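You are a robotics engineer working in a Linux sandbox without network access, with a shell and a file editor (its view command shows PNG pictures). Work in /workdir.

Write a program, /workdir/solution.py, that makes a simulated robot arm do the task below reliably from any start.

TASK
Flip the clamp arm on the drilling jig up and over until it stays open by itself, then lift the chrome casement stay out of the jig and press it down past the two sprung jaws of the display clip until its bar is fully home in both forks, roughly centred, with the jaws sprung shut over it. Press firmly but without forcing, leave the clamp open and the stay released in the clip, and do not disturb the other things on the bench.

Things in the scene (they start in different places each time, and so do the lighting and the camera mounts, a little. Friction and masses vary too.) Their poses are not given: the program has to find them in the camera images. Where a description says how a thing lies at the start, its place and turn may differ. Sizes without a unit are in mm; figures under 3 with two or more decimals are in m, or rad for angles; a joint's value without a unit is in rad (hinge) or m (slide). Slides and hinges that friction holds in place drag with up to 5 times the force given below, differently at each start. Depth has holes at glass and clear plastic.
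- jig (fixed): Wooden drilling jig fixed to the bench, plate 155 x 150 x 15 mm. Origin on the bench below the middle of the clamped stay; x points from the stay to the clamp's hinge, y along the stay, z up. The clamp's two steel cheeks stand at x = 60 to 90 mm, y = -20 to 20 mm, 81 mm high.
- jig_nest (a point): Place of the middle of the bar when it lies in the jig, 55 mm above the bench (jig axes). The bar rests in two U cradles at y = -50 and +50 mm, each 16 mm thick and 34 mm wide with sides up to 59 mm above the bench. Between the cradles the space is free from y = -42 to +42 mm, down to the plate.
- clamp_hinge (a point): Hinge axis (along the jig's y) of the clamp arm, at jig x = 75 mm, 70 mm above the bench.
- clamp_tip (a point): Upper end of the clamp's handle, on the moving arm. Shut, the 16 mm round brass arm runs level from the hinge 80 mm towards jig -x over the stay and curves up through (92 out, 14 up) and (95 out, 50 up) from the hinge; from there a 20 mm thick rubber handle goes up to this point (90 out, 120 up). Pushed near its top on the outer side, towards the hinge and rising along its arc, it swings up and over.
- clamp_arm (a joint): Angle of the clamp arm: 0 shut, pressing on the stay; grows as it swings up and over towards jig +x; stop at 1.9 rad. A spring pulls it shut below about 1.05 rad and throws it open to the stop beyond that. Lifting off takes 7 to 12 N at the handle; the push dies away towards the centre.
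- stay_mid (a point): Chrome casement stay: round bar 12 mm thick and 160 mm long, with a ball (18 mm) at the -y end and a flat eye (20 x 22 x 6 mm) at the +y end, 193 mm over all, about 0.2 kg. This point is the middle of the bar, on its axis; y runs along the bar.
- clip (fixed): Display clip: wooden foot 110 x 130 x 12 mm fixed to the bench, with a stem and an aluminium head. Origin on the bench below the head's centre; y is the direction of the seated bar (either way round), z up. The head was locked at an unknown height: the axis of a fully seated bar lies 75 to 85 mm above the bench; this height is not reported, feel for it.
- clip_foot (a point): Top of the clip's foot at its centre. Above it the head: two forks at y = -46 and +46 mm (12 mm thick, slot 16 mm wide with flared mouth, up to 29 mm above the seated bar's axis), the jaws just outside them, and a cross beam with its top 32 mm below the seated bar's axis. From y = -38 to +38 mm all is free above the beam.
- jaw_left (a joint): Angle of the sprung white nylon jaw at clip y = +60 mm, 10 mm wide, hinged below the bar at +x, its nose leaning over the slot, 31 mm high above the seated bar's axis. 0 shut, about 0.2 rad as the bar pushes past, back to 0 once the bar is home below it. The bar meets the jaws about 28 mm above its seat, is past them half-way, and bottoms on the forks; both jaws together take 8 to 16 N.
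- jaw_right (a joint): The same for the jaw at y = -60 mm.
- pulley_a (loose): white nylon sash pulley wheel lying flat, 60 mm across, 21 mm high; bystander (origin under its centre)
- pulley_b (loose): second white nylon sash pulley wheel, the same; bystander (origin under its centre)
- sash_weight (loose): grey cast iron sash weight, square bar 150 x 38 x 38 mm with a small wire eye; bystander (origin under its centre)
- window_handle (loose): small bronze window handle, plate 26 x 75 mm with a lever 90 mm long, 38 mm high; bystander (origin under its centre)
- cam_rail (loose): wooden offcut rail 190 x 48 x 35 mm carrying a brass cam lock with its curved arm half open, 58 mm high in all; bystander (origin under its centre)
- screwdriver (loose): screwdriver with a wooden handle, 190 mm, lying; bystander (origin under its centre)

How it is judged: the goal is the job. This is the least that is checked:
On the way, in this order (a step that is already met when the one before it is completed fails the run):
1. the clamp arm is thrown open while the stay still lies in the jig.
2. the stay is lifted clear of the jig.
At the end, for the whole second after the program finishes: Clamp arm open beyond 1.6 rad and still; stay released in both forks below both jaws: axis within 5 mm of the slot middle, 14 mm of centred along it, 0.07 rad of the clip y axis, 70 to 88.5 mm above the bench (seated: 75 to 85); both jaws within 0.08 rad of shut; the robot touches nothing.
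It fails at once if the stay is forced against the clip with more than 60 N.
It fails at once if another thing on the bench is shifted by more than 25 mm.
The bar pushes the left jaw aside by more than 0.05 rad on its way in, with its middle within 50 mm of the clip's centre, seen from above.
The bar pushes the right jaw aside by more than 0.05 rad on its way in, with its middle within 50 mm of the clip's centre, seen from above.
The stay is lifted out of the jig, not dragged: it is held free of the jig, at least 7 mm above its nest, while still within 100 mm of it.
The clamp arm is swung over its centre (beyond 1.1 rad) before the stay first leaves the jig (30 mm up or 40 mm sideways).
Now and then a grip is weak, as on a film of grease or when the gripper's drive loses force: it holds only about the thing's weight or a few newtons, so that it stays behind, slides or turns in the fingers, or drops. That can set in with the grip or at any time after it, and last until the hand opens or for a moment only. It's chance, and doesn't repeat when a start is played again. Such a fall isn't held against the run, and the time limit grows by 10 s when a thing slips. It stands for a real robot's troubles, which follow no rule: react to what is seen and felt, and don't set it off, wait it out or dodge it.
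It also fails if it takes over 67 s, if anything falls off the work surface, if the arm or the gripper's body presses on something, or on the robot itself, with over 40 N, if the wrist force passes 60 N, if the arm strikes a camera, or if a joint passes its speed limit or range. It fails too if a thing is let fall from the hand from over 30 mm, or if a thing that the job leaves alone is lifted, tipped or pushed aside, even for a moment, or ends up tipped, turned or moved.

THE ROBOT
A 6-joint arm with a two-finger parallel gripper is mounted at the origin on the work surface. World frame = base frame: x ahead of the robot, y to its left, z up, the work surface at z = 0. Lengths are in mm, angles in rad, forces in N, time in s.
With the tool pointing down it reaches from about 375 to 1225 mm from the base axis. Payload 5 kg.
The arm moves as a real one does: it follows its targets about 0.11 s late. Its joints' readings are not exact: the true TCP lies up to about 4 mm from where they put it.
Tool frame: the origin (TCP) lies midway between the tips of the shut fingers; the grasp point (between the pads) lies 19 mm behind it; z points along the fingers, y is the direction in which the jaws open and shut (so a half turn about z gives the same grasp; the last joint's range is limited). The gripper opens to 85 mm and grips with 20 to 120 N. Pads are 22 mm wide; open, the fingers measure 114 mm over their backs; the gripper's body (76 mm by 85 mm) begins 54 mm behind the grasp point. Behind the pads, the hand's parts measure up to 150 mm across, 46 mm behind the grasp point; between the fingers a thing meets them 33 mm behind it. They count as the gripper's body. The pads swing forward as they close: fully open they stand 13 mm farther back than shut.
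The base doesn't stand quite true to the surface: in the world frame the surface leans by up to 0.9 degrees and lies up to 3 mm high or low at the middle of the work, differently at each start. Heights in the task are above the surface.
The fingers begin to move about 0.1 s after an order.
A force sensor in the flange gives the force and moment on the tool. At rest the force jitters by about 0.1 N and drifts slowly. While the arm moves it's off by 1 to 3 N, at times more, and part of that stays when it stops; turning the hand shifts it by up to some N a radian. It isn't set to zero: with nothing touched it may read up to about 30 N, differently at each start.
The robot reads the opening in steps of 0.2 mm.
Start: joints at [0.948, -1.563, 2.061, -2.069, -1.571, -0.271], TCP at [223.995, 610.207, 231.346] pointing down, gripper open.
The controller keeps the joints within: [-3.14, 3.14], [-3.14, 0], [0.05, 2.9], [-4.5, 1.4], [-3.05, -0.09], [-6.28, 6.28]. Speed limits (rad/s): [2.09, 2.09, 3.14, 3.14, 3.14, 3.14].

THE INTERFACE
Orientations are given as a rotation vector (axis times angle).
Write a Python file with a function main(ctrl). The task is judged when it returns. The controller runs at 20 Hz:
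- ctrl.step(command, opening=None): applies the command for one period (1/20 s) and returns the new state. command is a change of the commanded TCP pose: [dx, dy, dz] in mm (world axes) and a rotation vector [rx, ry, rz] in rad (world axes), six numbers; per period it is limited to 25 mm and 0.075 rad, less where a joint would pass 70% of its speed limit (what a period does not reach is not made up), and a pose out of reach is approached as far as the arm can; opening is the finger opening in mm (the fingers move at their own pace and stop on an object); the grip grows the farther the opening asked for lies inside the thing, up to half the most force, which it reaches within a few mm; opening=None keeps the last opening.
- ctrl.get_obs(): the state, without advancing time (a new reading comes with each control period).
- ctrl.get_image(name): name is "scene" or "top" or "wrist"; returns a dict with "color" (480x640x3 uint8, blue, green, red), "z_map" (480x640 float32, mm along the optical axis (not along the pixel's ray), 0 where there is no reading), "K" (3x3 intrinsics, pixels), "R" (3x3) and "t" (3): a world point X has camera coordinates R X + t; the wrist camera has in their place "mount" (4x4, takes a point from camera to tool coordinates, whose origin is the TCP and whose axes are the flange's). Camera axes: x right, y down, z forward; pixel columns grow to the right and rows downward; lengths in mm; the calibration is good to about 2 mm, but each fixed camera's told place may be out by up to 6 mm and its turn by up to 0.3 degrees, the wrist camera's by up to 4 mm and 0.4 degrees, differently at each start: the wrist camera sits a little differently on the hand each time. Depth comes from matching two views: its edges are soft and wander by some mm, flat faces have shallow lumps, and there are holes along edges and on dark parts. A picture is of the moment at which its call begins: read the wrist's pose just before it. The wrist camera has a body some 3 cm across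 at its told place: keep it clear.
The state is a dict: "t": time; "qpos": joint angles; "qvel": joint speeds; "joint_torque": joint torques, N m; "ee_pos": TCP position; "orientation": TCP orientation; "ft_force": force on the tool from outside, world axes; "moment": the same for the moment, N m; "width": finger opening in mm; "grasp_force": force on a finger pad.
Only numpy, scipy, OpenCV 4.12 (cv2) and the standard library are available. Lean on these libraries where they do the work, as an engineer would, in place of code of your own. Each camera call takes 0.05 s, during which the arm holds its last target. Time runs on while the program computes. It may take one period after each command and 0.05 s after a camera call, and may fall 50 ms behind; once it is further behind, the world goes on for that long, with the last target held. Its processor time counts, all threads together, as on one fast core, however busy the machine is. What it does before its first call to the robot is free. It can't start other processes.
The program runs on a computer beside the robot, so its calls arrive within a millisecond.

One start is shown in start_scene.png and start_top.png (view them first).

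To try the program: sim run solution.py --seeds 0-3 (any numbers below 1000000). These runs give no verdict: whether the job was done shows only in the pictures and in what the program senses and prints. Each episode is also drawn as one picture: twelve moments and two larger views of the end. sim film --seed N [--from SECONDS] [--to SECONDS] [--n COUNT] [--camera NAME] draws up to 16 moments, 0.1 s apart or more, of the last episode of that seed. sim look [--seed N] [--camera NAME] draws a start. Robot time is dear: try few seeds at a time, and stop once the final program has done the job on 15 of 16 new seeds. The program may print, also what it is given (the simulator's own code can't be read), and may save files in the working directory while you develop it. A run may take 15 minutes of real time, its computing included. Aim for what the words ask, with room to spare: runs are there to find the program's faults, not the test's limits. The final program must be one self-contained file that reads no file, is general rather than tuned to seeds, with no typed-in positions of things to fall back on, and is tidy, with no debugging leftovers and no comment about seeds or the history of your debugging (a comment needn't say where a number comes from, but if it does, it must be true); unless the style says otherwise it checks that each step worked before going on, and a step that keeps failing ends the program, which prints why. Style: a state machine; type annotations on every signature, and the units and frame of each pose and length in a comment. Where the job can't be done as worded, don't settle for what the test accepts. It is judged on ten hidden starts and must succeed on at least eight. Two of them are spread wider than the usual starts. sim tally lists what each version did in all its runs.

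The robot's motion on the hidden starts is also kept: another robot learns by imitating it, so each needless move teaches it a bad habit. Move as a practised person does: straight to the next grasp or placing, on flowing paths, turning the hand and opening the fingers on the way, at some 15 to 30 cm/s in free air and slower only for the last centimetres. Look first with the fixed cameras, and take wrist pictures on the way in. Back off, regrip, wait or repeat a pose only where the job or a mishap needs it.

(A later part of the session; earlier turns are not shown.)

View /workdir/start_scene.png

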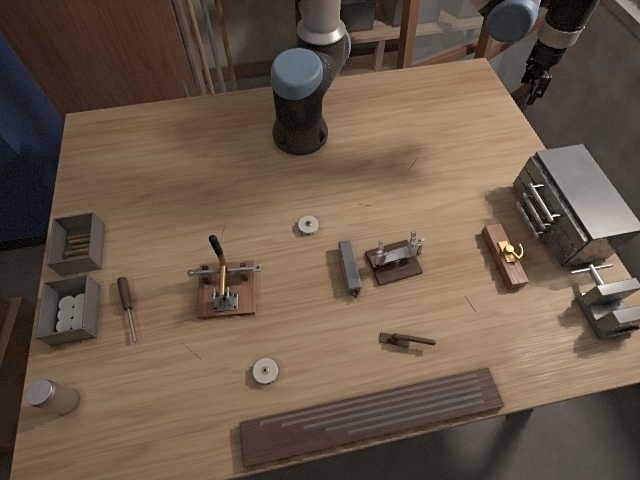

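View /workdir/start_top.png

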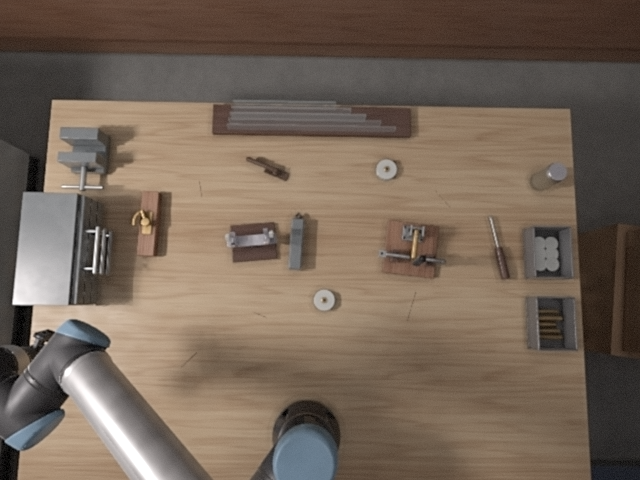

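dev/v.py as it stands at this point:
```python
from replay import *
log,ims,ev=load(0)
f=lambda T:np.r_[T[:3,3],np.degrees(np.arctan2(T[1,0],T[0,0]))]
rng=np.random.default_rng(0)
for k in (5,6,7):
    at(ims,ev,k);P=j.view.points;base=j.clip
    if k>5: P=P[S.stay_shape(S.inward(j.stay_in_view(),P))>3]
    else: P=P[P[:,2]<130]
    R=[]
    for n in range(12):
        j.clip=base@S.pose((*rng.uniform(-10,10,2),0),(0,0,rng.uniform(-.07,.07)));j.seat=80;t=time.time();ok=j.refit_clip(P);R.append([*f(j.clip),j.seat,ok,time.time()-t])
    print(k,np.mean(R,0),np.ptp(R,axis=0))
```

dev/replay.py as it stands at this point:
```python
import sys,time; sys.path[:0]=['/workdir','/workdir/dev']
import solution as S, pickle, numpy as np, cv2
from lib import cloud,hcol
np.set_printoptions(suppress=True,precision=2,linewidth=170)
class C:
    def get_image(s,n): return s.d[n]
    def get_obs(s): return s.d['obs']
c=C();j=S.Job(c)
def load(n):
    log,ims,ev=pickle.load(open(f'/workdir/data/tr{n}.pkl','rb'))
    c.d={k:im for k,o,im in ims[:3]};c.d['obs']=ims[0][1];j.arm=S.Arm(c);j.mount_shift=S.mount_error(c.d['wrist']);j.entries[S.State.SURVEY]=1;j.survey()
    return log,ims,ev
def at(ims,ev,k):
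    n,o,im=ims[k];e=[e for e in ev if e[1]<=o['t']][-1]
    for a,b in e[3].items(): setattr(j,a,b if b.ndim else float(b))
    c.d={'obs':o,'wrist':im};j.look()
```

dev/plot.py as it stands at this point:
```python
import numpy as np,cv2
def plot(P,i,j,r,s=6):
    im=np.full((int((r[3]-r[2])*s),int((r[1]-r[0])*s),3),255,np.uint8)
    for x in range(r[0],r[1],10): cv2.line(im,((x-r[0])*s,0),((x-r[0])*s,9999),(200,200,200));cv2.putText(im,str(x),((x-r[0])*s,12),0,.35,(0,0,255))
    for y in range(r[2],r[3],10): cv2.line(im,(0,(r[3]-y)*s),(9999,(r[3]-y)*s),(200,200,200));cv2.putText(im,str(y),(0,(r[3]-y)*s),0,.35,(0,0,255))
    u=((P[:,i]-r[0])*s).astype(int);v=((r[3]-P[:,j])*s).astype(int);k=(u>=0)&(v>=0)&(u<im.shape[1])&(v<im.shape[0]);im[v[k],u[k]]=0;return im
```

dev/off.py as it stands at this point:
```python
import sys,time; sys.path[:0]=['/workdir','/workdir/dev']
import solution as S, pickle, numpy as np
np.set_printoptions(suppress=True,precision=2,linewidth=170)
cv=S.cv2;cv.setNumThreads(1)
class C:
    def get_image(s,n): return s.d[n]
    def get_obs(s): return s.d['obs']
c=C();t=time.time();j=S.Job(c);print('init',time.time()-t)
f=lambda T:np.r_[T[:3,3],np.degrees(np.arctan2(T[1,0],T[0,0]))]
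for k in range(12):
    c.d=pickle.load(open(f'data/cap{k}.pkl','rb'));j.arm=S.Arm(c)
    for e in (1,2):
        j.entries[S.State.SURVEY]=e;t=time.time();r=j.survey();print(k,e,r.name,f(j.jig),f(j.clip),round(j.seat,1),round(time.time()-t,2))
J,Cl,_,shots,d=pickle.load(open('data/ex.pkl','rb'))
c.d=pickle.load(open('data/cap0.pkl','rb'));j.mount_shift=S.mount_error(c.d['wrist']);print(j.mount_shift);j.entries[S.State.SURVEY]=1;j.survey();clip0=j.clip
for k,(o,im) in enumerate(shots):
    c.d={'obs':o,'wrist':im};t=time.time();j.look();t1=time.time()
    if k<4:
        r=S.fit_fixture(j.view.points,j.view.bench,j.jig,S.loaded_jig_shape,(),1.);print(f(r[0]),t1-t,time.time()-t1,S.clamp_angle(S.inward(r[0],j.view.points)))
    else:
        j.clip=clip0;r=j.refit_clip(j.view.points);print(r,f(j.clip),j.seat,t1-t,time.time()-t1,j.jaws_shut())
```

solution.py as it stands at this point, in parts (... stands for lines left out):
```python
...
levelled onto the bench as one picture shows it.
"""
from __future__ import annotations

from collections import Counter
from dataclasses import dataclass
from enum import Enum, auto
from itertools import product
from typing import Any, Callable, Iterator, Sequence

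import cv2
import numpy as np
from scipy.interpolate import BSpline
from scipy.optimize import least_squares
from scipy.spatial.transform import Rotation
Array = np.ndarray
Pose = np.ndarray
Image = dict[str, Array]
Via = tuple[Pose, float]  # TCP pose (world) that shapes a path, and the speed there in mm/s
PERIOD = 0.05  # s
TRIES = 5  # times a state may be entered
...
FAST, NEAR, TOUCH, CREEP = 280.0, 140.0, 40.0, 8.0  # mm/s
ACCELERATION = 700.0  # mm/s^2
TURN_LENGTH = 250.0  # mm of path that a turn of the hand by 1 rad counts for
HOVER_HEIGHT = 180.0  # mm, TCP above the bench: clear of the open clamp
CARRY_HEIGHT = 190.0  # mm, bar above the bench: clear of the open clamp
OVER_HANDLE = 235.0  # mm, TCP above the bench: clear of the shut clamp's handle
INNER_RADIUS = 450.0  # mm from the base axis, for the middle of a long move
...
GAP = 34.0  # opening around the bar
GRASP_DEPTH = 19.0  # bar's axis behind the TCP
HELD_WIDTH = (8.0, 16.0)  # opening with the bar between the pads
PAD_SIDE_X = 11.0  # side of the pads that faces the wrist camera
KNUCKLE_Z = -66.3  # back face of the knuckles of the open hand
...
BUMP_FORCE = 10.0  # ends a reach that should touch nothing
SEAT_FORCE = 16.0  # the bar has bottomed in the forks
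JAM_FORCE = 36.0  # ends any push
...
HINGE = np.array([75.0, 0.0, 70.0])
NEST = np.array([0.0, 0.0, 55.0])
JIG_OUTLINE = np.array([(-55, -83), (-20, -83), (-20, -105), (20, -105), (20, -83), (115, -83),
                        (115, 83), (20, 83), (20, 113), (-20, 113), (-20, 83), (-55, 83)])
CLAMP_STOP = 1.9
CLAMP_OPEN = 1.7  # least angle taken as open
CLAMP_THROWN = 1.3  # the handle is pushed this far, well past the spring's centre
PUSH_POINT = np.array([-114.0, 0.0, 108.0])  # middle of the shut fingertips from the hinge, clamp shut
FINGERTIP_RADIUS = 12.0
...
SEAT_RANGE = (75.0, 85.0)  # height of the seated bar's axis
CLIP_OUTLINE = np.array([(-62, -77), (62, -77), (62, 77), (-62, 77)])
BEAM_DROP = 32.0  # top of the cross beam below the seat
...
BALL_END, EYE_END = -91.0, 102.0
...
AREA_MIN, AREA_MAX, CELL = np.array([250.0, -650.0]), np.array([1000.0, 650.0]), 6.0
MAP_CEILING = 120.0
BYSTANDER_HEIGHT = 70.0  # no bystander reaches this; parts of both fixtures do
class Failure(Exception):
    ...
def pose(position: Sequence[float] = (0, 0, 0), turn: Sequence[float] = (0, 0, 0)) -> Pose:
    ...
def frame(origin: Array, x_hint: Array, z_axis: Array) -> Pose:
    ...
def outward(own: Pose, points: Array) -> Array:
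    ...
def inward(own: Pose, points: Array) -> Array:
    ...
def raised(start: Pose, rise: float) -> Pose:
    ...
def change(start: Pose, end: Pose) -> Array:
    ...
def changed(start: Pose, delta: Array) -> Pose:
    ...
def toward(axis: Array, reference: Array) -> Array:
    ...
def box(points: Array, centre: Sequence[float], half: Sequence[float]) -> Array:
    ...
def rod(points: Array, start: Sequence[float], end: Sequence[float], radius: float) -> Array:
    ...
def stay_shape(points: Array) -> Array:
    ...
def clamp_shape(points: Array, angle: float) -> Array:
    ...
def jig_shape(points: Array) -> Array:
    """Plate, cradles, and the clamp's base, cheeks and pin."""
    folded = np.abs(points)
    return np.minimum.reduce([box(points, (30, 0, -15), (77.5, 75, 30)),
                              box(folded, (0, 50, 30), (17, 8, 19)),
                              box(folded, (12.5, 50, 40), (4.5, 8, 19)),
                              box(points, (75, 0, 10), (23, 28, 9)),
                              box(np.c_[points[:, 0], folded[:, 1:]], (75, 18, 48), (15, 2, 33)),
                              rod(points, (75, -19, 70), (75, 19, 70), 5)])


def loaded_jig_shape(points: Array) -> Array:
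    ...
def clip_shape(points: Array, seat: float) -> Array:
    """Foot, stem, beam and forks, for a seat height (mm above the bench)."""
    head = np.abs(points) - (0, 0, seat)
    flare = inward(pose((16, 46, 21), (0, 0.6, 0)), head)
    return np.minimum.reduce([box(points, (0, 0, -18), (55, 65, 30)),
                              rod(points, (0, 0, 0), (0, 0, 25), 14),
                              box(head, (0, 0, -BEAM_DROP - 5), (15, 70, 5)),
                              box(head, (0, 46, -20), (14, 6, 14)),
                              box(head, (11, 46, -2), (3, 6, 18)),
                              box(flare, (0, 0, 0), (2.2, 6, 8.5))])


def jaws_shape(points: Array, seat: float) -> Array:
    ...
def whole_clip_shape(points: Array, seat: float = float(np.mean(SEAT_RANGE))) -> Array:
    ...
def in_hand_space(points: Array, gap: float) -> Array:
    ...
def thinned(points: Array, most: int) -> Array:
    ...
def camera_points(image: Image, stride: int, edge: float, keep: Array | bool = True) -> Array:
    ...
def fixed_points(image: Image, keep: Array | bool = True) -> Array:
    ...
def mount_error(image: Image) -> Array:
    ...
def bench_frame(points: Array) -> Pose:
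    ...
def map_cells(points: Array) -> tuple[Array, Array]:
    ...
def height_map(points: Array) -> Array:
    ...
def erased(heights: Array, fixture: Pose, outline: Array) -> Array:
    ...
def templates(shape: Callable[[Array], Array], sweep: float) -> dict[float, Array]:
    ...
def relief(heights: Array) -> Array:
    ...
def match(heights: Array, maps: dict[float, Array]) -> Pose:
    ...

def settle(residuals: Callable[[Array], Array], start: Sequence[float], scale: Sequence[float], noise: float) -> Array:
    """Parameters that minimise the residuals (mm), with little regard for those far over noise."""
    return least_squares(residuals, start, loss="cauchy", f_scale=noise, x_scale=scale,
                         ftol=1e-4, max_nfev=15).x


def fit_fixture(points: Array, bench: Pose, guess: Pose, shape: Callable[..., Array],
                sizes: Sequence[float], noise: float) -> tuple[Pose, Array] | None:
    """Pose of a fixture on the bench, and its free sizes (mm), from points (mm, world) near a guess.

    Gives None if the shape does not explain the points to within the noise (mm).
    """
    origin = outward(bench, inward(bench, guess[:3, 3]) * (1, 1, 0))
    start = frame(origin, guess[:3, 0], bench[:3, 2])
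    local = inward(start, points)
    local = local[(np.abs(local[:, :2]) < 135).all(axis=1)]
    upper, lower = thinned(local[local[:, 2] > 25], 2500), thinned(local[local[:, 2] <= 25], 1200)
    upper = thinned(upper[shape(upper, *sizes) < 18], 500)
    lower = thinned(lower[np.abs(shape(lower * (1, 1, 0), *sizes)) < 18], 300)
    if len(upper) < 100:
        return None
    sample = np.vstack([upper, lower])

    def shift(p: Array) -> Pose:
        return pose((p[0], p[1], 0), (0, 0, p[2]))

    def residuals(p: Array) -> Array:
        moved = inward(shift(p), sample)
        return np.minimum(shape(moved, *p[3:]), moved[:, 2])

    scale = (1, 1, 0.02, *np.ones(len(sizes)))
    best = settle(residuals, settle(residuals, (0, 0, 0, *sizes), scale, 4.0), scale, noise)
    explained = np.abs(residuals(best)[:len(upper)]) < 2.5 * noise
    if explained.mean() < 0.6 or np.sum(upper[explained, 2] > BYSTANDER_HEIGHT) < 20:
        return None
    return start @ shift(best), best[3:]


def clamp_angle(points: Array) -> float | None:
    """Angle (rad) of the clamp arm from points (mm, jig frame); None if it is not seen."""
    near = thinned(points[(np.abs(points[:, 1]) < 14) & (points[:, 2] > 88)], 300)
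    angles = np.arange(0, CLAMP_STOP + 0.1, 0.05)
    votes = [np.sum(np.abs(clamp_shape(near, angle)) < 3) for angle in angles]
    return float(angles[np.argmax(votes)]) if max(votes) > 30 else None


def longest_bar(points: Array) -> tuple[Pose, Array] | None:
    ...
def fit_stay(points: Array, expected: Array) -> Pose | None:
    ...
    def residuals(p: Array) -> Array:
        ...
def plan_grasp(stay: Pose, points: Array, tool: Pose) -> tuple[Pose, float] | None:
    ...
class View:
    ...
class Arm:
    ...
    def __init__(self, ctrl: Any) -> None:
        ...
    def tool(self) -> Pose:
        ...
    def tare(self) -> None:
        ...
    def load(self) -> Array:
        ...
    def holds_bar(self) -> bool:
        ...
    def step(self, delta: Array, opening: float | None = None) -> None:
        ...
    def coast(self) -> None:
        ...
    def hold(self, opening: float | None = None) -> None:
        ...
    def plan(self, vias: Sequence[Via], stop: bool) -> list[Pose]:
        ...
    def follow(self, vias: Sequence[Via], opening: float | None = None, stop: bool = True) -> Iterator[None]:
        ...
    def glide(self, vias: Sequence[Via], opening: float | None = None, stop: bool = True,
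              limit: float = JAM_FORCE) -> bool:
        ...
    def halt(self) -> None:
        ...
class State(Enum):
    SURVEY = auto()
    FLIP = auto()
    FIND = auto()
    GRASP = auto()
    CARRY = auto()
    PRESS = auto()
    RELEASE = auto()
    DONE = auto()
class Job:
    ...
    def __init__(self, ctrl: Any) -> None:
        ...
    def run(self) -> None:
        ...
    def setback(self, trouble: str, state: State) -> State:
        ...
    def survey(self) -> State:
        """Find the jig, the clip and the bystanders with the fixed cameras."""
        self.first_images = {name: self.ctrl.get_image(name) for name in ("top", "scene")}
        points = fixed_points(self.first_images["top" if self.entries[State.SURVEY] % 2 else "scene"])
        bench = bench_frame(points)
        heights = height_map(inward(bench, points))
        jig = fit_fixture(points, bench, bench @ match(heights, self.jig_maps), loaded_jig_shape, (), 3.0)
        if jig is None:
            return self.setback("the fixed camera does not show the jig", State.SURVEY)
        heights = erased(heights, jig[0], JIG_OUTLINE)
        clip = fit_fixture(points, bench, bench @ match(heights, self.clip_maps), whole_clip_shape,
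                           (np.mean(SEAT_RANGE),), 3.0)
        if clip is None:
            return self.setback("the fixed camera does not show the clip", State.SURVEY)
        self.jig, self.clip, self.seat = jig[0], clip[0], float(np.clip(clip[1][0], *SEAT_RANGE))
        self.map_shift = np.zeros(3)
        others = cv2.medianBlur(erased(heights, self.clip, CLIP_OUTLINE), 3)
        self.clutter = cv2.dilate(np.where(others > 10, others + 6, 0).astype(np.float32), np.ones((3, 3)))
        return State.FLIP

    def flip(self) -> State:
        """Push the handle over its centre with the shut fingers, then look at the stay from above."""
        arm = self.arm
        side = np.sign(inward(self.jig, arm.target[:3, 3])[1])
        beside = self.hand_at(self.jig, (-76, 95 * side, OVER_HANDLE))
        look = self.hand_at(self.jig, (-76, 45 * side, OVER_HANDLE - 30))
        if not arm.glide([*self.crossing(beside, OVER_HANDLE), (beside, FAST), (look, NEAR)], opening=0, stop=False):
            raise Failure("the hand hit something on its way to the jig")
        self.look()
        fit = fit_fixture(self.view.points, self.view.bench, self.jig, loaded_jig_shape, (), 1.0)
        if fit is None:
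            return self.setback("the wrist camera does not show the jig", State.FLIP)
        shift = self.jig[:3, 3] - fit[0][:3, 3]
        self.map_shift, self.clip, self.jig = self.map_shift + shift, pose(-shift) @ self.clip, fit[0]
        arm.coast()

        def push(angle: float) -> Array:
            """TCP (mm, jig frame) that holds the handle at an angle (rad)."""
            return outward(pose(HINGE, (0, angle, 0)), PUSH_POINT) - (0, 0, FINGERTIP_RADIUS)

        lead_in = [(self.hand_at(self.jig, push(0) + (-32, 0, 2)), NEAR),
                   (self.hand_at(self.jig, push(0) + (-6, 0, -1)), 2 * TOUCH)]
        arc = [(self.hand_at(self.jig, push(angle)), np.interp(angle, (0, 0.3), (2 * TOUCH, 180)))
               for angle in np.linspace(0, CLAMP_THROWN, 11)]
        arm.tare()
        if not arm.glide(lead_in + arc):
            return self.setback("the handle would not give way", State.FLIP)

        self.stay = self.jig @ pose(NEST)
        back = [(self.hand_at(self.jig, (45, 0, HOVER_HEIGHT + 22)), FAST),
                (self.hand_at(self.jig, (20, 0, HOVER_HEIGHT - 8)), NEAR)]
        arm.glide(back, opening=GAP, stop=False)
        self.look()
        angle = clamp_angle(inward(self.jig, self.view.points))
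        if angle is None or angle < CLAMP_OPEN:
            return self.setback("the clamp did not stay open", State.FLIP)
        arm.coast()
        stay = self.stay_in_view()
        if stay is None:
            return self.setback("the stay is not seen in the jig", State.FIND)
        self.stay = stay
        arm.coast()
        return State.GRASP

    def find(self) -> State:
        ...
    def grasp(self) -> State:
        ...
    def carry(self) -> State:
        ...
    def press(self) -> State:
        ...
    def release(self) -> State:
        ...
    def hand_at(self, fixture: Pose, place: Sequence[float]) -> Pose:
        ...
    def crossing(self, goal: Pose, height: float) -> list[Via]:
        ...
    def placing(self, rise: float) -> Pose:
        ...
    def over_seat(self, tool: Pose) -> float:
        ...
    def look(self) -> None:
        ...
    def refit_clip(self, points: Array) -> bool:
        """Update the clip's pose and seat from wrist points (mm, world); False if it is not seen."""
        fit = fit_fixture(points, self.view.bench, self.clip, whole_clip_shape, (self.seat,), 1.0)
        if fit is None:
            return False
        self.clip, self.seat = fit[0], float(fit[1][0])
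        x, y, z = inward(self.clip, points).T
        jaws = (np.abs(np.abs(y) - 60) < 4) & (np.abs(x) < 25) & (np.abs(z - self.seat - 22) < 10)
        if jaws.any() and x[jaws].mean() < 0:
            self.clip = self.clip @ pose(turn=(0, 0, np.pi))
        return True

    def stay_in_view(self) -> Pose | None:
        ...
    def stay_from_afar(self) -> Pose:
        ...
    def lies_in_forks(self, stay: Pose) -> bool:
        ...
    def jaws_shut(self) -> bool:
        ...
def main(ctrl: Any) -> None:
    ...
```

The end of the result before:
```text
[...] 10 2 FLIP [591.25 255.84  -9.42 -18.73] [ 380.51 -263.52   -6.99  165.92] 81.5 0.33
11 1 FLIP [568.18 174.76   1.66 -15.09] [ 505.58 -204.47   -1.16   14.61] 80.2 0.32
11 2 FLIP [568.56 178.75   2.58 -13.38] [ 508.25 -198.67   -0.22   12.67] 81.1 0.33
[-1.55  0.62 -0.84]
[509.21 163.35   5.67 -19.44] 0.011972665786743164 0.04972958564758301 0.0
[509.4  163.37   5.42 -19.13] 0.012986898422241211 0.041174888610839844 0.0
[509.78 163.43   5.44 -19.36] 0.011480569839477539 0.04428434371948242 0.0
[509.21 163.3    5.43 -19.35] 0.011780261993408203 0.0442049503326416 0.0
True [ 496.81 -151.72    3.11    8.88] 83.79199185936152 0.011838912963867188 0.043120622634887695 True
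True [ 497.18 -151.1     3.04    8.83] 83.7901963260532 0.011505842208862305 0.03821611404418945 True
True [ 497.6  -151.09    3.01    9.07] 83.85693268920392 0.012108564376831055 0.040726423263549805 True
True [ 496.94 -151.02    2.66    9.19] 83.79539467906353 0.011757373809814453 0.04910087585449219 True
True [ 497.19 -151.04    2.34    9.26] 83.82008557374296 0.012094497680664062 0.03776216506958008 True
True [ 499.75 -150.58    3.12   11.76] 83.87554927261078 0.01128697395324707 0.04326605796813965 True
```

```bash
cd /workdir; python3 - <<'E'
s=open('solution.py').read()
def rep(a,b):
    global s
    assert s.count(a)==1,a
    s=s.replace(a,b)
i=s.index('    start = frame(origin, guess');k=s.index('def clamp_angle')
s=s[:i]+'''    fixture = frame(origin, guess[:3, 0], bench[:3, 2])
    points = points[(np.abs(points[:, :2] - origin[:2]) < 150).all(axis=1)]
    high = inward(fixture, points)[:, 2] > 25
    superstructure, ground = thinned(points[high], 1500), thinned(points[~high], 5000)

    def shift(p: Array) -> Pose:
        return pose((p[0], p[1], 0), (0, 0, p[2]))

    def residuals(p: Array, sample: Array, deepest: Array) -> Array:
        moved = inward(shift(p), sample)
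        return np.maximum(np.minimum(shape(moved, *p[3:]), moved[:, 2]), -deepest)

    # The first pass lets points lie inside the thin parts, so that none sticks to a far face.
    for band, spread, inside in ((18, 4.0, 0.0), (4 * noise, noise, np.inf)):
        upper, lower = inward(fixture, superstructure), inward(fixture, ground)
        upper = thinned(upper[shape(upper, *sizes) < 18], 400)
        lower = thinned(lower[np.abs(shape(lower * (1, 1, 0) - (0, 0, 12), *sizes)) < band], 400)
        if len(upper) < 100:
            return None
        sample = np.vstack([upper, lower])
        deepest = np.repeat([inside, np.inf], [len(upper), len(lower)])
        best = settle(partial(residuals, sample=sample, deepest=deepest), (0, 0, 0, *sizes),
                      (1, 1, 0.02, *np.ones(len(sizes))), spread)
        fixture, sizes = fixture @ shift(best), best[3:]
    explained = np.abs(residuals(best, sample, deepest)[:len(upper)]) < 2.5 * noise
    if explained.mean() < 0.6 or np.sum(upper[explained, 2] > BYSTANDER_HEIGHT) < 20:
        return None
    return fixture, best[3:]


'''+s[k:]
rep('from itertools','from functools import partial\nfrom itertools')
rep('''                              rod(points, (0, 0, 0), (0, 0, 25), 14),
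                              box(head, (0, 0, -BEAM_DROP - 5), (15, 70, 5)),''','''                              box(head, (0, 0, -BEAM_DROP - 14), (15, 70, 14)),''')
rep('"""Foot, stem, beam and forks, for a seat height (mm above the bench)."""','"""Foot, beam (filled out below) and forks, for a seat height (mm above the bench)."""')
rep('''box(points, (30, 0, -15), (77.5, 75, 30))''','''box(points, (30, 0, -25), (77.5, 75, 40))''')
rep('''box(points, (0, 0, -18), (55, 65, 30))''','''box(points, (0, 0, -28), (55, 65, 40))''')
rep('ftol=1e-4','ftol=1e-3')
open('solution.py','w').write(s)
E
cat >> dev/v.py <<'E'
J,Cl,_,shots,d=pickle.load(open('data/ex.pkl','rb'));clip=j.clip;jig=j.jig
for k,(o,im) in enumerate(shots):
    c.d={'obs':o,'wrist':im};j.look();R=[]
    for n in range(12):
        pert=S.pose((*rng.uniform(-12,12,2),0),(0,0,rng.uniform(-.08,.08)));t=time.time()
        if k<4: r=S.fit_fixture(j.view.points,j.view.bench,jig@pert,S.loaded_jig_shape,(),1.);R.append([*f(r[0]),time.time()-t])
        else: j.clip=clip@pert;j.seat=rng.uniform(79,85);ok=j.refit_clip(j.view.points);R.append([*f(j.clip),j.seat,ok,time.time()-t])
    print(k,np.mean(R,0),np.ptp(R,axis=0))
E
OMP_NUM_THREADS=1 python3 dev/v.py;OMP_NUM_THREADS=1 python3 dev/off.py | head -25
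```

```text
5 [ 498.39 -152.33    2.91    8.69   97.72    1.      0.05] [ 2.74  3.36  0.02  3.41 27.92  0.    0.03]
6 [ 497.32 -151.29    2.79    9.24   83.88    1.      0.04] [0.13 0.11 0.   0.26 0.1  0.   0.02]
7 [ 496.76 -151.38    2.82    9.22   90.77    1.      0.04] [ 2.2   1.08  0.01  1.09 27.89  0.    0.03]
0 [509.13 163.32   5.56 -19.45   0.06] [0.17 0.08 0.   0.1  0.02]
1 [509.25 163.28   5.36 -19.13   0.05] [0.2  0.16 0.   0.34 0.02]
2 [509.79 163.38   5.37 -19.38   0.05] [0.27 0.12 0.   0.18 0.02]
3 [509.28 163.31   5.36 -19.29   0.05] [0.37 0.17 0.   0.3  0.02]
4 [ 496.73 -151.75    3.01    8.88   83.8     1.      0.04] [0.34 0.24 0.   0.29 0.1  0.   0.02]
5 [ 496.74 -151.18    2.94    8.82   86.18    1.      0.05] [ 2.1   1.01  0.01  1.68 27.88  0.    0.02]
6 [ 497.48 -151.08    2.93    8.97   83.81    1.      0.05] [0.39 0.17 0.   0.42 0.08 0.   0.02]
7 [ 497.14 -151.07    2.57    9.39   83.83    1.      0.05] [0.18 0.08 0.   0.18 0.01 0.   0.01]
8 [ 497.12 -150.84    2.26    9.36   86.16    1.      0.05] [ 1.26  2.87  0.01  0.83 27.86  0.    0.01]
9 [ 497.5  -150.96    3.04    9.07   83.85    1.      0.05] [0.07 0.11 0.   0.08 0.01 0.   0.01]
init 2.627540111541748
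0 1 FLIP [513.73 168.11  10.8  -19.62] [ 502.99 -145.      7.92    7.52] 83.0 0.34
0 2 FLIP [503.53 166.65  10.69 -20.01] [ 491.52 -146.49    7.      8.45] 83.6 0.31
1 1 FLIP [ 577.34 -236.42   -0.12    3.06] [591.06  88.99   0.41 165.87] 78.4 0.3
1 2 FLIP [ 576.17 -232.46   -4.05    2.81] [589.21  93.63  -2.97 166.33] 78.8 0.31
2 1 FLIP [567.2  155.74   3.39 -16.32] [ 482.07 -289.     -1.55  161.37] 79.1 0.3
2 2 FLIP [556.73 161.98   0.39 -16.59] [ 472.25 -281.35   -6.13  162.17] 79.2 0.31
3 1 FLIP [542.89 135.69  -3.58 -17.92] [ 655.82 -125.63   -4.46  168.57] 77.7 0.33
3 2 FLIP [535.06 131.73   8.25 -17.31] [ 649.43 -128.32    7.71  167.27] 79.8 0.32
4 1 FLIP [ 453.79 -125.85    0.95   16.99] [533.74 317.31   1.07 175.47] 78.8 0.32
4 2 FLIP [ 461.58 -136.21   -1.27   18.06] [539.03 306.86  -2.04 175.22] 78.4 0.32
5 1 FLIP [ 452.38 -147.07   -6.84   -8.88] [564.54 172.46  -2.9  163.85] 78.2 0.32
5 2 FLIP [ 450.29 -151.6     0.01   -9.04] [562.07 166.38   2.88 162.7 ] 79.3 0.32
6 1 FLIP [ 553.17 -123.33   -1.5    -9.65] [558.42 244.24   2.79  14.11] 77.5 0.31
6 2 FLIP [ 545.7  -117.68    3.2   -11.33] [551.66 248.6    7.91  12.36] 78.0 0.3
7 1 FLIP [476.47 262.99   1.89  -5.11] [ 458.64 -157.14    1.97  172.79] 75.1 0.31
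7 2 FLIP [478.51 263.63   7.41  -4.98] [ 463.92 -152.32    5.49  172.59] 75.0 0.31
8 1 FLIP [429.52 215.4    6.5   11.41] [ 625.21 -269.94    6.59  173.68] 76.1 0.32
8 2 FLIP [432.16 217.03  -5.09  11.39] [ 632.22 -266.53   -3.58  174.65] 76.7 0.32
9 1 FLIP [461.29 -69.72  -1.56  10.03] [535.06 122.63  -3.27  16.08] 75.0 0.29
9 2 FLIP [449.45 -68.36  -0.08  10.97] [522.12 123.64  -0.88  16.62] 75.0 0.29
10 1 FLIP [592.58 258.38  -1.97 -20.42] [ 380.82 -257.55    0.39  165.55] 82.2 0.32
10 2 FLIP [591.41 256.02  -9.42 -18.76] [ 379.82 -262.84   -6.99  165.45] 82.0 0.3
11 1 FLIP [567.39 173.95   1.66 -14.56] [ 505.82 -203.74   -1.16   13.97] 80.4 0.32
11 2 FLIP [569.15 178.86   2.58 -13.68] [ 507.85 -198.38   -0.22   12.9 ] 81.5 0.31
```

```bash
cd /workdir; python3 - <<'E'
s=open('solution.py').read()
def rep(a,b):
    global s
    assert s.count(a)==1,a
    s=s.replace(a,b)
i=s.index('def fit_fixture');k=s.index('def clamp_angle')
s=s[:i]+'''def on_bench(fixture: Pose, bench: Pose) -> Pose:
    """A fixture's pose set level onto the bench frame."""
    return frame(outward(bench, inward(bench, fixture[:3, 3]) * (1, 1, 0)), fixture[:3, 0], bench[:3, 2])


def fit_fixture(points: Array, guess: Pose, shape: Callable[[Array], Array], noise: float) -> Pose | None:
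    """Pose of a fixture from points (mm, world), by sliding and turning a guess that stands on the bench.

    Gives None if the shape does not explain the points to within the noise (mm).
    """
    fixture = guess
    points = points[(np.abs(points[:, :2] - guess[:2, 3]) < 150).all(axis=1)]
    high = inward(guess, points)[:, 2] > 25
    superstructure, ground = thinned(points[high], 1500), thinned(points[~high], 5000)

    def shift(p: Array) -> Pose:
        return pose((p[0], p[1], 0), (0, 0, p[2]))

    def residuals(p: Array, sample: Array, deepest: Array) -> Array:
        moved = inward(shift(p), sample)
        return np.maximum(np.minimum(shape(moved), moved[:, 2]), -deepest)

    # The first pass lets points lie inside the thin parts, so that none sticks to a far face.
    for band, spread, inside in ((18, 4.0, 0.0), (4 * noise, noise, np.inf)):
        upper, lower = inward(fixture, superstructure), inward(fixture, ground)
        upper = thinned(upper[shape(upper) < 18], 400)
        lower = thinned(lower[np.abs(shape(lower * (1, 1, 0) - (0, 0, 12))) < band], 400)
        if len(upper) < 100:
            return None
        misfit = partial(residuals, sample=np.vstack([upper, lower]),
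                         deepest=np.repeat([inside, np.inf], [len(upper), len(lower)]))
        best = settle(misfit, np.zeros(3), (1, 1, 0.02), spread)
        fixture = fixture @ shift(best)
    explained = np.abs(misfit(best)[:len(upper)]) < 2.5 * noise
    return fixture if explained.mean() > 0.6 and np.sum(upper[explained, 2] > BYSTANDER_HEIGHT) > 20 else None


def fit_clip(points: Array, guess: Pose, noise: float) -> tuple[Pose, float] | None:
    """Pose of the clip and its seat height (mm, clip frame) from points (mm, world) near a guess."""
    x, y, z = inward(guess, points[(np.abs(points[:, :2] - guess[:2, 3]) < 40).all(axis=1)]).T
    beam = z[(np.abs(x) < 20) & (np.abs(y) < 28) & (np.abs(z + BEAM_DROP - np.mean(SEAT_RANGE)) < 9)]
    if len(beam) < 20:
        return None
    seat = float(np.median(beam)) + BEAM_DROP
    clip = fit_fixture(points, guess, partial(whole_clip_shape, seat=seat), noise)
    return None if clip is None else (clip, seat)


'''+s[k:]
rep('''fit_fixture(points, bench, bench @ match(heights, self.jig_maps), loaded_jig_shape, (), 3.0)''','''fit_fixture(points, bench @ match(heights, self.jig_maps), loaded_jig_shape, 3.0)''')
rep('erased(heights, jig[0], JIG','erased(heights, jig, JIG')
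rep('''fit_fixture(points, bench, bench @ match(heights, self.clip_maps), whole_clip_shape,
                           (np.mean(SEAT_RANGE),), 3.0)''','''fit_clip(points, bench @ match(heights, self.clip_maps), 3.0)''')
rep('''self.jig, self.clip, self.seat = jig[0], clip[0], float(np.clip(clip[1][0], *SEAT_RANGE))''','''self.jig, (self.clip, self.seat) = jig, clip''')
rep('''        fit = fit_fixture(self.view.points, self.view.bench, self.jig, loaded_jig_shape, (), 1.0)
        if fit is None:''','''        jig = fit_fixture(self.view.points, on_bench(self.jig, self.view.bench), loaded_jig_shape, 1.0)
        if jig is None:''')
rep('fit[0][:3, 3]','jig[:3, 3]');rep('@ self.clip, fit[0]','@ self.clip, jig')
rep('fit_fixture(points, self.view.bench, self.clip, whole_clip_shape, (self.seat,), 1.0)','fit_clip(points, on_bench(self.clip, self.view.bench), 1.0)')
rep('= fit[0], float(fit[1][0])','= fit')
open('solution.py','w').write(s)
E
sed -i 's/S.fit_fixture(j.view.points,j.view.bench,jig@pert,S.loaded_jig_shape,(),1.)/[S.fit_fixture(j.view.points,S.on_bench(jig@pert,j.view.bench),S.loaded_jig_shape,1.)]/' dev/v.py
sed -i '/^J,Cl/,$d' dev/off.py
OMP_NUM_THREADS=1 python3 dev/v.py;OMP_NUM_THREADS=1 python3 dev/off.py | head -25
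```

```text
5 [ 497.94 -151.13    2.92    9.64   83.76    1.      0.04] [1.83 0.72 0.01 2.39 0.11 0.   0.01]
6 [ 497.31 -151.28    2.79    9.24   83.85    1.      0.04] [0.14 0.12 0.   0.27 0.07 0.   0.01]
7 [ 497.25 -151.16    2.82    9.01   83.74    1.      0.03] [0.14 0.16 0.   0.16 0.1  0.   0.01]
0 [509.13 163.32   5.56 -19.45   0.05] [0.17 0.08 0.   0.1  0.01]
1 [509.25 163.28   5.36 -19.13   0.05] [0.2  0.16 0.   0.34 0.01]
2 [509.79 163.38   5.37 -19.38   0.05] [0.27 0.12 0.   0.18 0.01]
3 [509.28 163.31   5.36 -19.29   0.05] [0.37 0.17 0.   0.3  0.01]
4 [ 496.64 -151.79    3.01    8.9    83.76    1.      0.04] [0.35 0.16 0.   0.22 0.03 0.   0.01]
5 [ 496.78 -151.03    2.94    8.66   83.82    1.      0.04] [0.29 0.26 0.   0.32 0.01 0.   0.01]
6 [ 497.44 -151.08    2.93    8.97   83.77    1.      0.04] [0.34 0.16 0.   0.44 0.03 0.   0.01]
7 [ 497.13 -151.08    2.57    9.41   83.76    1.      0.03] [0.12 0.04 0.   0.13 0.02 0.   0.01]
8 [ 497.21 -151.1     2.26    9.29   83.78    1.      0.04] [0.09 0.12 0.   0.09 0.05 0.   0.01]
9 [ 497.5  -150.96    3.04    9.07   83.78    1.      0.04] [0.08 0.09 0.   0.09 0.08 0.   0.01]
init 2.241537094116211
0 1 FLIP [513.73 168.11  10.8  -19.62] [ 503.35 -144.37    7.92    8.21] 81.9 0.22
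0 2 FLIP [503.53 166.65  10.69 -20.01] [ 491.53 -146.45    7.      8.41] 83.0 0.26
1 1 FLIP [ 577.34 -236.42   -0.12    3.06] [590.89  88.77   0.4  165.43] 77.9 0.21
1 2 FLIP [ 576.17 -232.46   -4.05    2.81] [589.25  93.46  -2.97 166.4 ] 78.5 0.22
2 1 FLIP [567.2  155.74   3.39 -16.32] [ 482.05 -289.33   -1.55  161.31] 78.6 0.26
2 2 FLIP [556.73 161.98   0.39 -16.59] [ 472.17 -281.4    -6.13  162.08] 78.9 0.27
3 1 FLIP [542.89 135.69  -3.58 -17.92] [ 655.83 -125.64   -4.46  168.75] 77.4 0.27
3 2 FLIP [535.06 131.73   8.25 -17.31] [ 649.46 -128.33    7.7   167.29] 79.3 0.28
4 1 FLIP [ 453.79 -125.85    0.95   16.99] [533.7  317.04   1.07 175.38] 78.1 0.28
4 2 FLIP [ 461.58 -136.21   -1.27   18.06] [539.06 306.92  -2.04 175.28] 77.9 0.28
5 1 FLIP [ 452.38 -147.07   -6.84   -8.88] [564.8  172.54  -2.9  163.59] 77.6 0.27
5 2 FLIP [ 450.29 -151.6     0.01   -9.04] [562.54 167.71   2.89 162.5 ] 78.6 0.29
6 1 FLIP [ 553.17 -123.33   -1.5    -9.65] [557.88 244.19   2.78  12.64] 76.9 0.27
6 2 FLIP [ 545.7  -117.68    3.2   -11.33] [551.57 248.55   7.91  12.46] 77.7 0.27
7 1 FLIP [476.47 262.99   1.89  -5.11] [ 458.74 -156.78    1.97  173.  ] 75.2 0.27
7 2 FLIP [478.51 263.63   7.41  -4.98] [ 463.96 -152.09    5.49  172.57] 74.4 0.28
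8 1 FLIP [429.52 215.4    6.5   11.41] [ 625.38 -269.12    6.59  173.64] 75.9 0.27
8 2 FLIP [432.16 217.03  -5.09  11.39] [ 632.33 -266.56   -3.58  174.66] 76.5 0.29
9 1 FLIP [461.29 -69.72  -1.56  10.03] [535.09 122.63  -3.27  16.46] 74.4 0.26
9 2 FLIP [449.45 -68.36  -0.08  10.97] [522.09 123.7   -0.88  16.62] 74.4 0.28
10 1 FLIP [592.58 258.38  -1.97 -20.42] [ 381.29 -257.76    0.39  165.81] 81.3 0.28
10 2 FLIP [591.41 256.02  -9.42 -18.76] [ 379.85 -263.05   -6.99  165.58] 81.6 0.29
11 1 FLIP [567.39 173.95   1.66 -14.56] [ 506.25 -203.8    -1.17   13.5 ] 80.0 0.28
11 2 FLIP [569.15 178.86   2.58 -13.68] [ 507.81 -198.43   -0.22   12.87] 80.6 0.28
```

```bash
cd /workdir; cat > dev/v2.py <<'E'
from replay import *
from plot import plot
log,ims,ev=load(0)
f=lambda T:np.r_[T[:3,3],np.degrees(np.arctan2(T[1,0],T[0,0]))]
rng=np.random.default_rng(0)
at(ims,ev,5);P=j.view.points;base=j.clip;P=P[P[:,2]<130]
old=S.least_squares
def ls(*a,**k):
    r=old(*a,**k);print('   ',r.nfev,r.status,round(r.cost,1),r.x*[1,1,57],len(r.fun),end='');return r
S.least_squares=ls
for n in range(12):
    j.clip=base@S.pose((*rng.uniform(-10,10,2),0),(0,0,rng.uniform(-.07,.07)));ok=j.refit_clip(P);print(f(j.clip))
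Q=S.inward(j.clip,P);cv2.imwrite('dev/a.png',np.hstack([plot(Q[Q[:,2]>6],0,1,(-80,80,-90,90),5),plot(Q[np.abs(Q[:,1])<70],0,2,(-80,80,-20,160),5)]))
E
python3 dev/v2.py
```

View /workdir/dev/a.png

```text
    9 2 129.0 [-3.12  4.61  3.51] 800    4 2 75.3 [-0.16 -0.26 -0.18] 540[ 498.17 -151.06    2.92    9.93]
    9 2 133.8 [ 8.76 -6.6  -4.05] 800    3 2 74.3 [ 0.05 -0.28  0.11] 534[ 497.94 -151.14    2.92    9.62]
    6 2 136.2 [-2.68 -4.06 -1.02] 800    5 2 72.0 [-0.22 -0.6  -0.25] 537[ 497.68 -151.17    2.92    9.35]
    8 2 125.7 [-8.51 -6.25  3.6 ] 780    3 2 74.4 [ 0.02 -0.74  0.07] 526[ 498.2  -151.05    2.91    9.98]
    9 2 118.8 [-6.7   9.8  -1.75] 800    4 2 72.3 [-0.06 -0.25 -0.01] 552[ 498.47 -150.94    2.91   10.35]
    9 2 133.7 [ 4.6  -7.15 -2.72] 800    4 2 72.3 [ 0.01 -0.51  0.09] 549[ 496.64 -151.65    2.92    7.97]
    7 2 144.1 [3.01 1.84 2.63] 800    4 2 77.4 [-0.08 -0.26 -0.06] 546[ 497.48 -151.29    2.92    9.07]
    8 2 119.0 [ 6.07 -2.87 -2.98] 800    5 2 68.8 [ 0.84 -0.69  1.09] 532[ 497.85 -151.1     2.92    9.55]
    8 2 126.7 [-2.28  2.63 -4.19] 800    3 2 73.1 [-0.02 -0.18 -0.02] 541[ 498.24 -151.02    2.91   10.03]
    9 2 130.5 [-10.17  -3.48  -1.89] 800    3 2 72.0 [ 0.31 -0.02  0.44] 541[ 498.24 -150.99    2.91   10.02]
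    10 2 133.4 [-3.82  2.41  2.81] 800    4 2 81.0 [-0.53 -0.49 -0.52] 562[ 497.97 -151.14    2.92    9.65]
    7 2 129.4 [-4.35 -0.27  1.5 ] 800    4 2 74.5 [-0.11 -0.39 -0.1 ] 539[ 498.37 -150.99    2.91   10.16]
```

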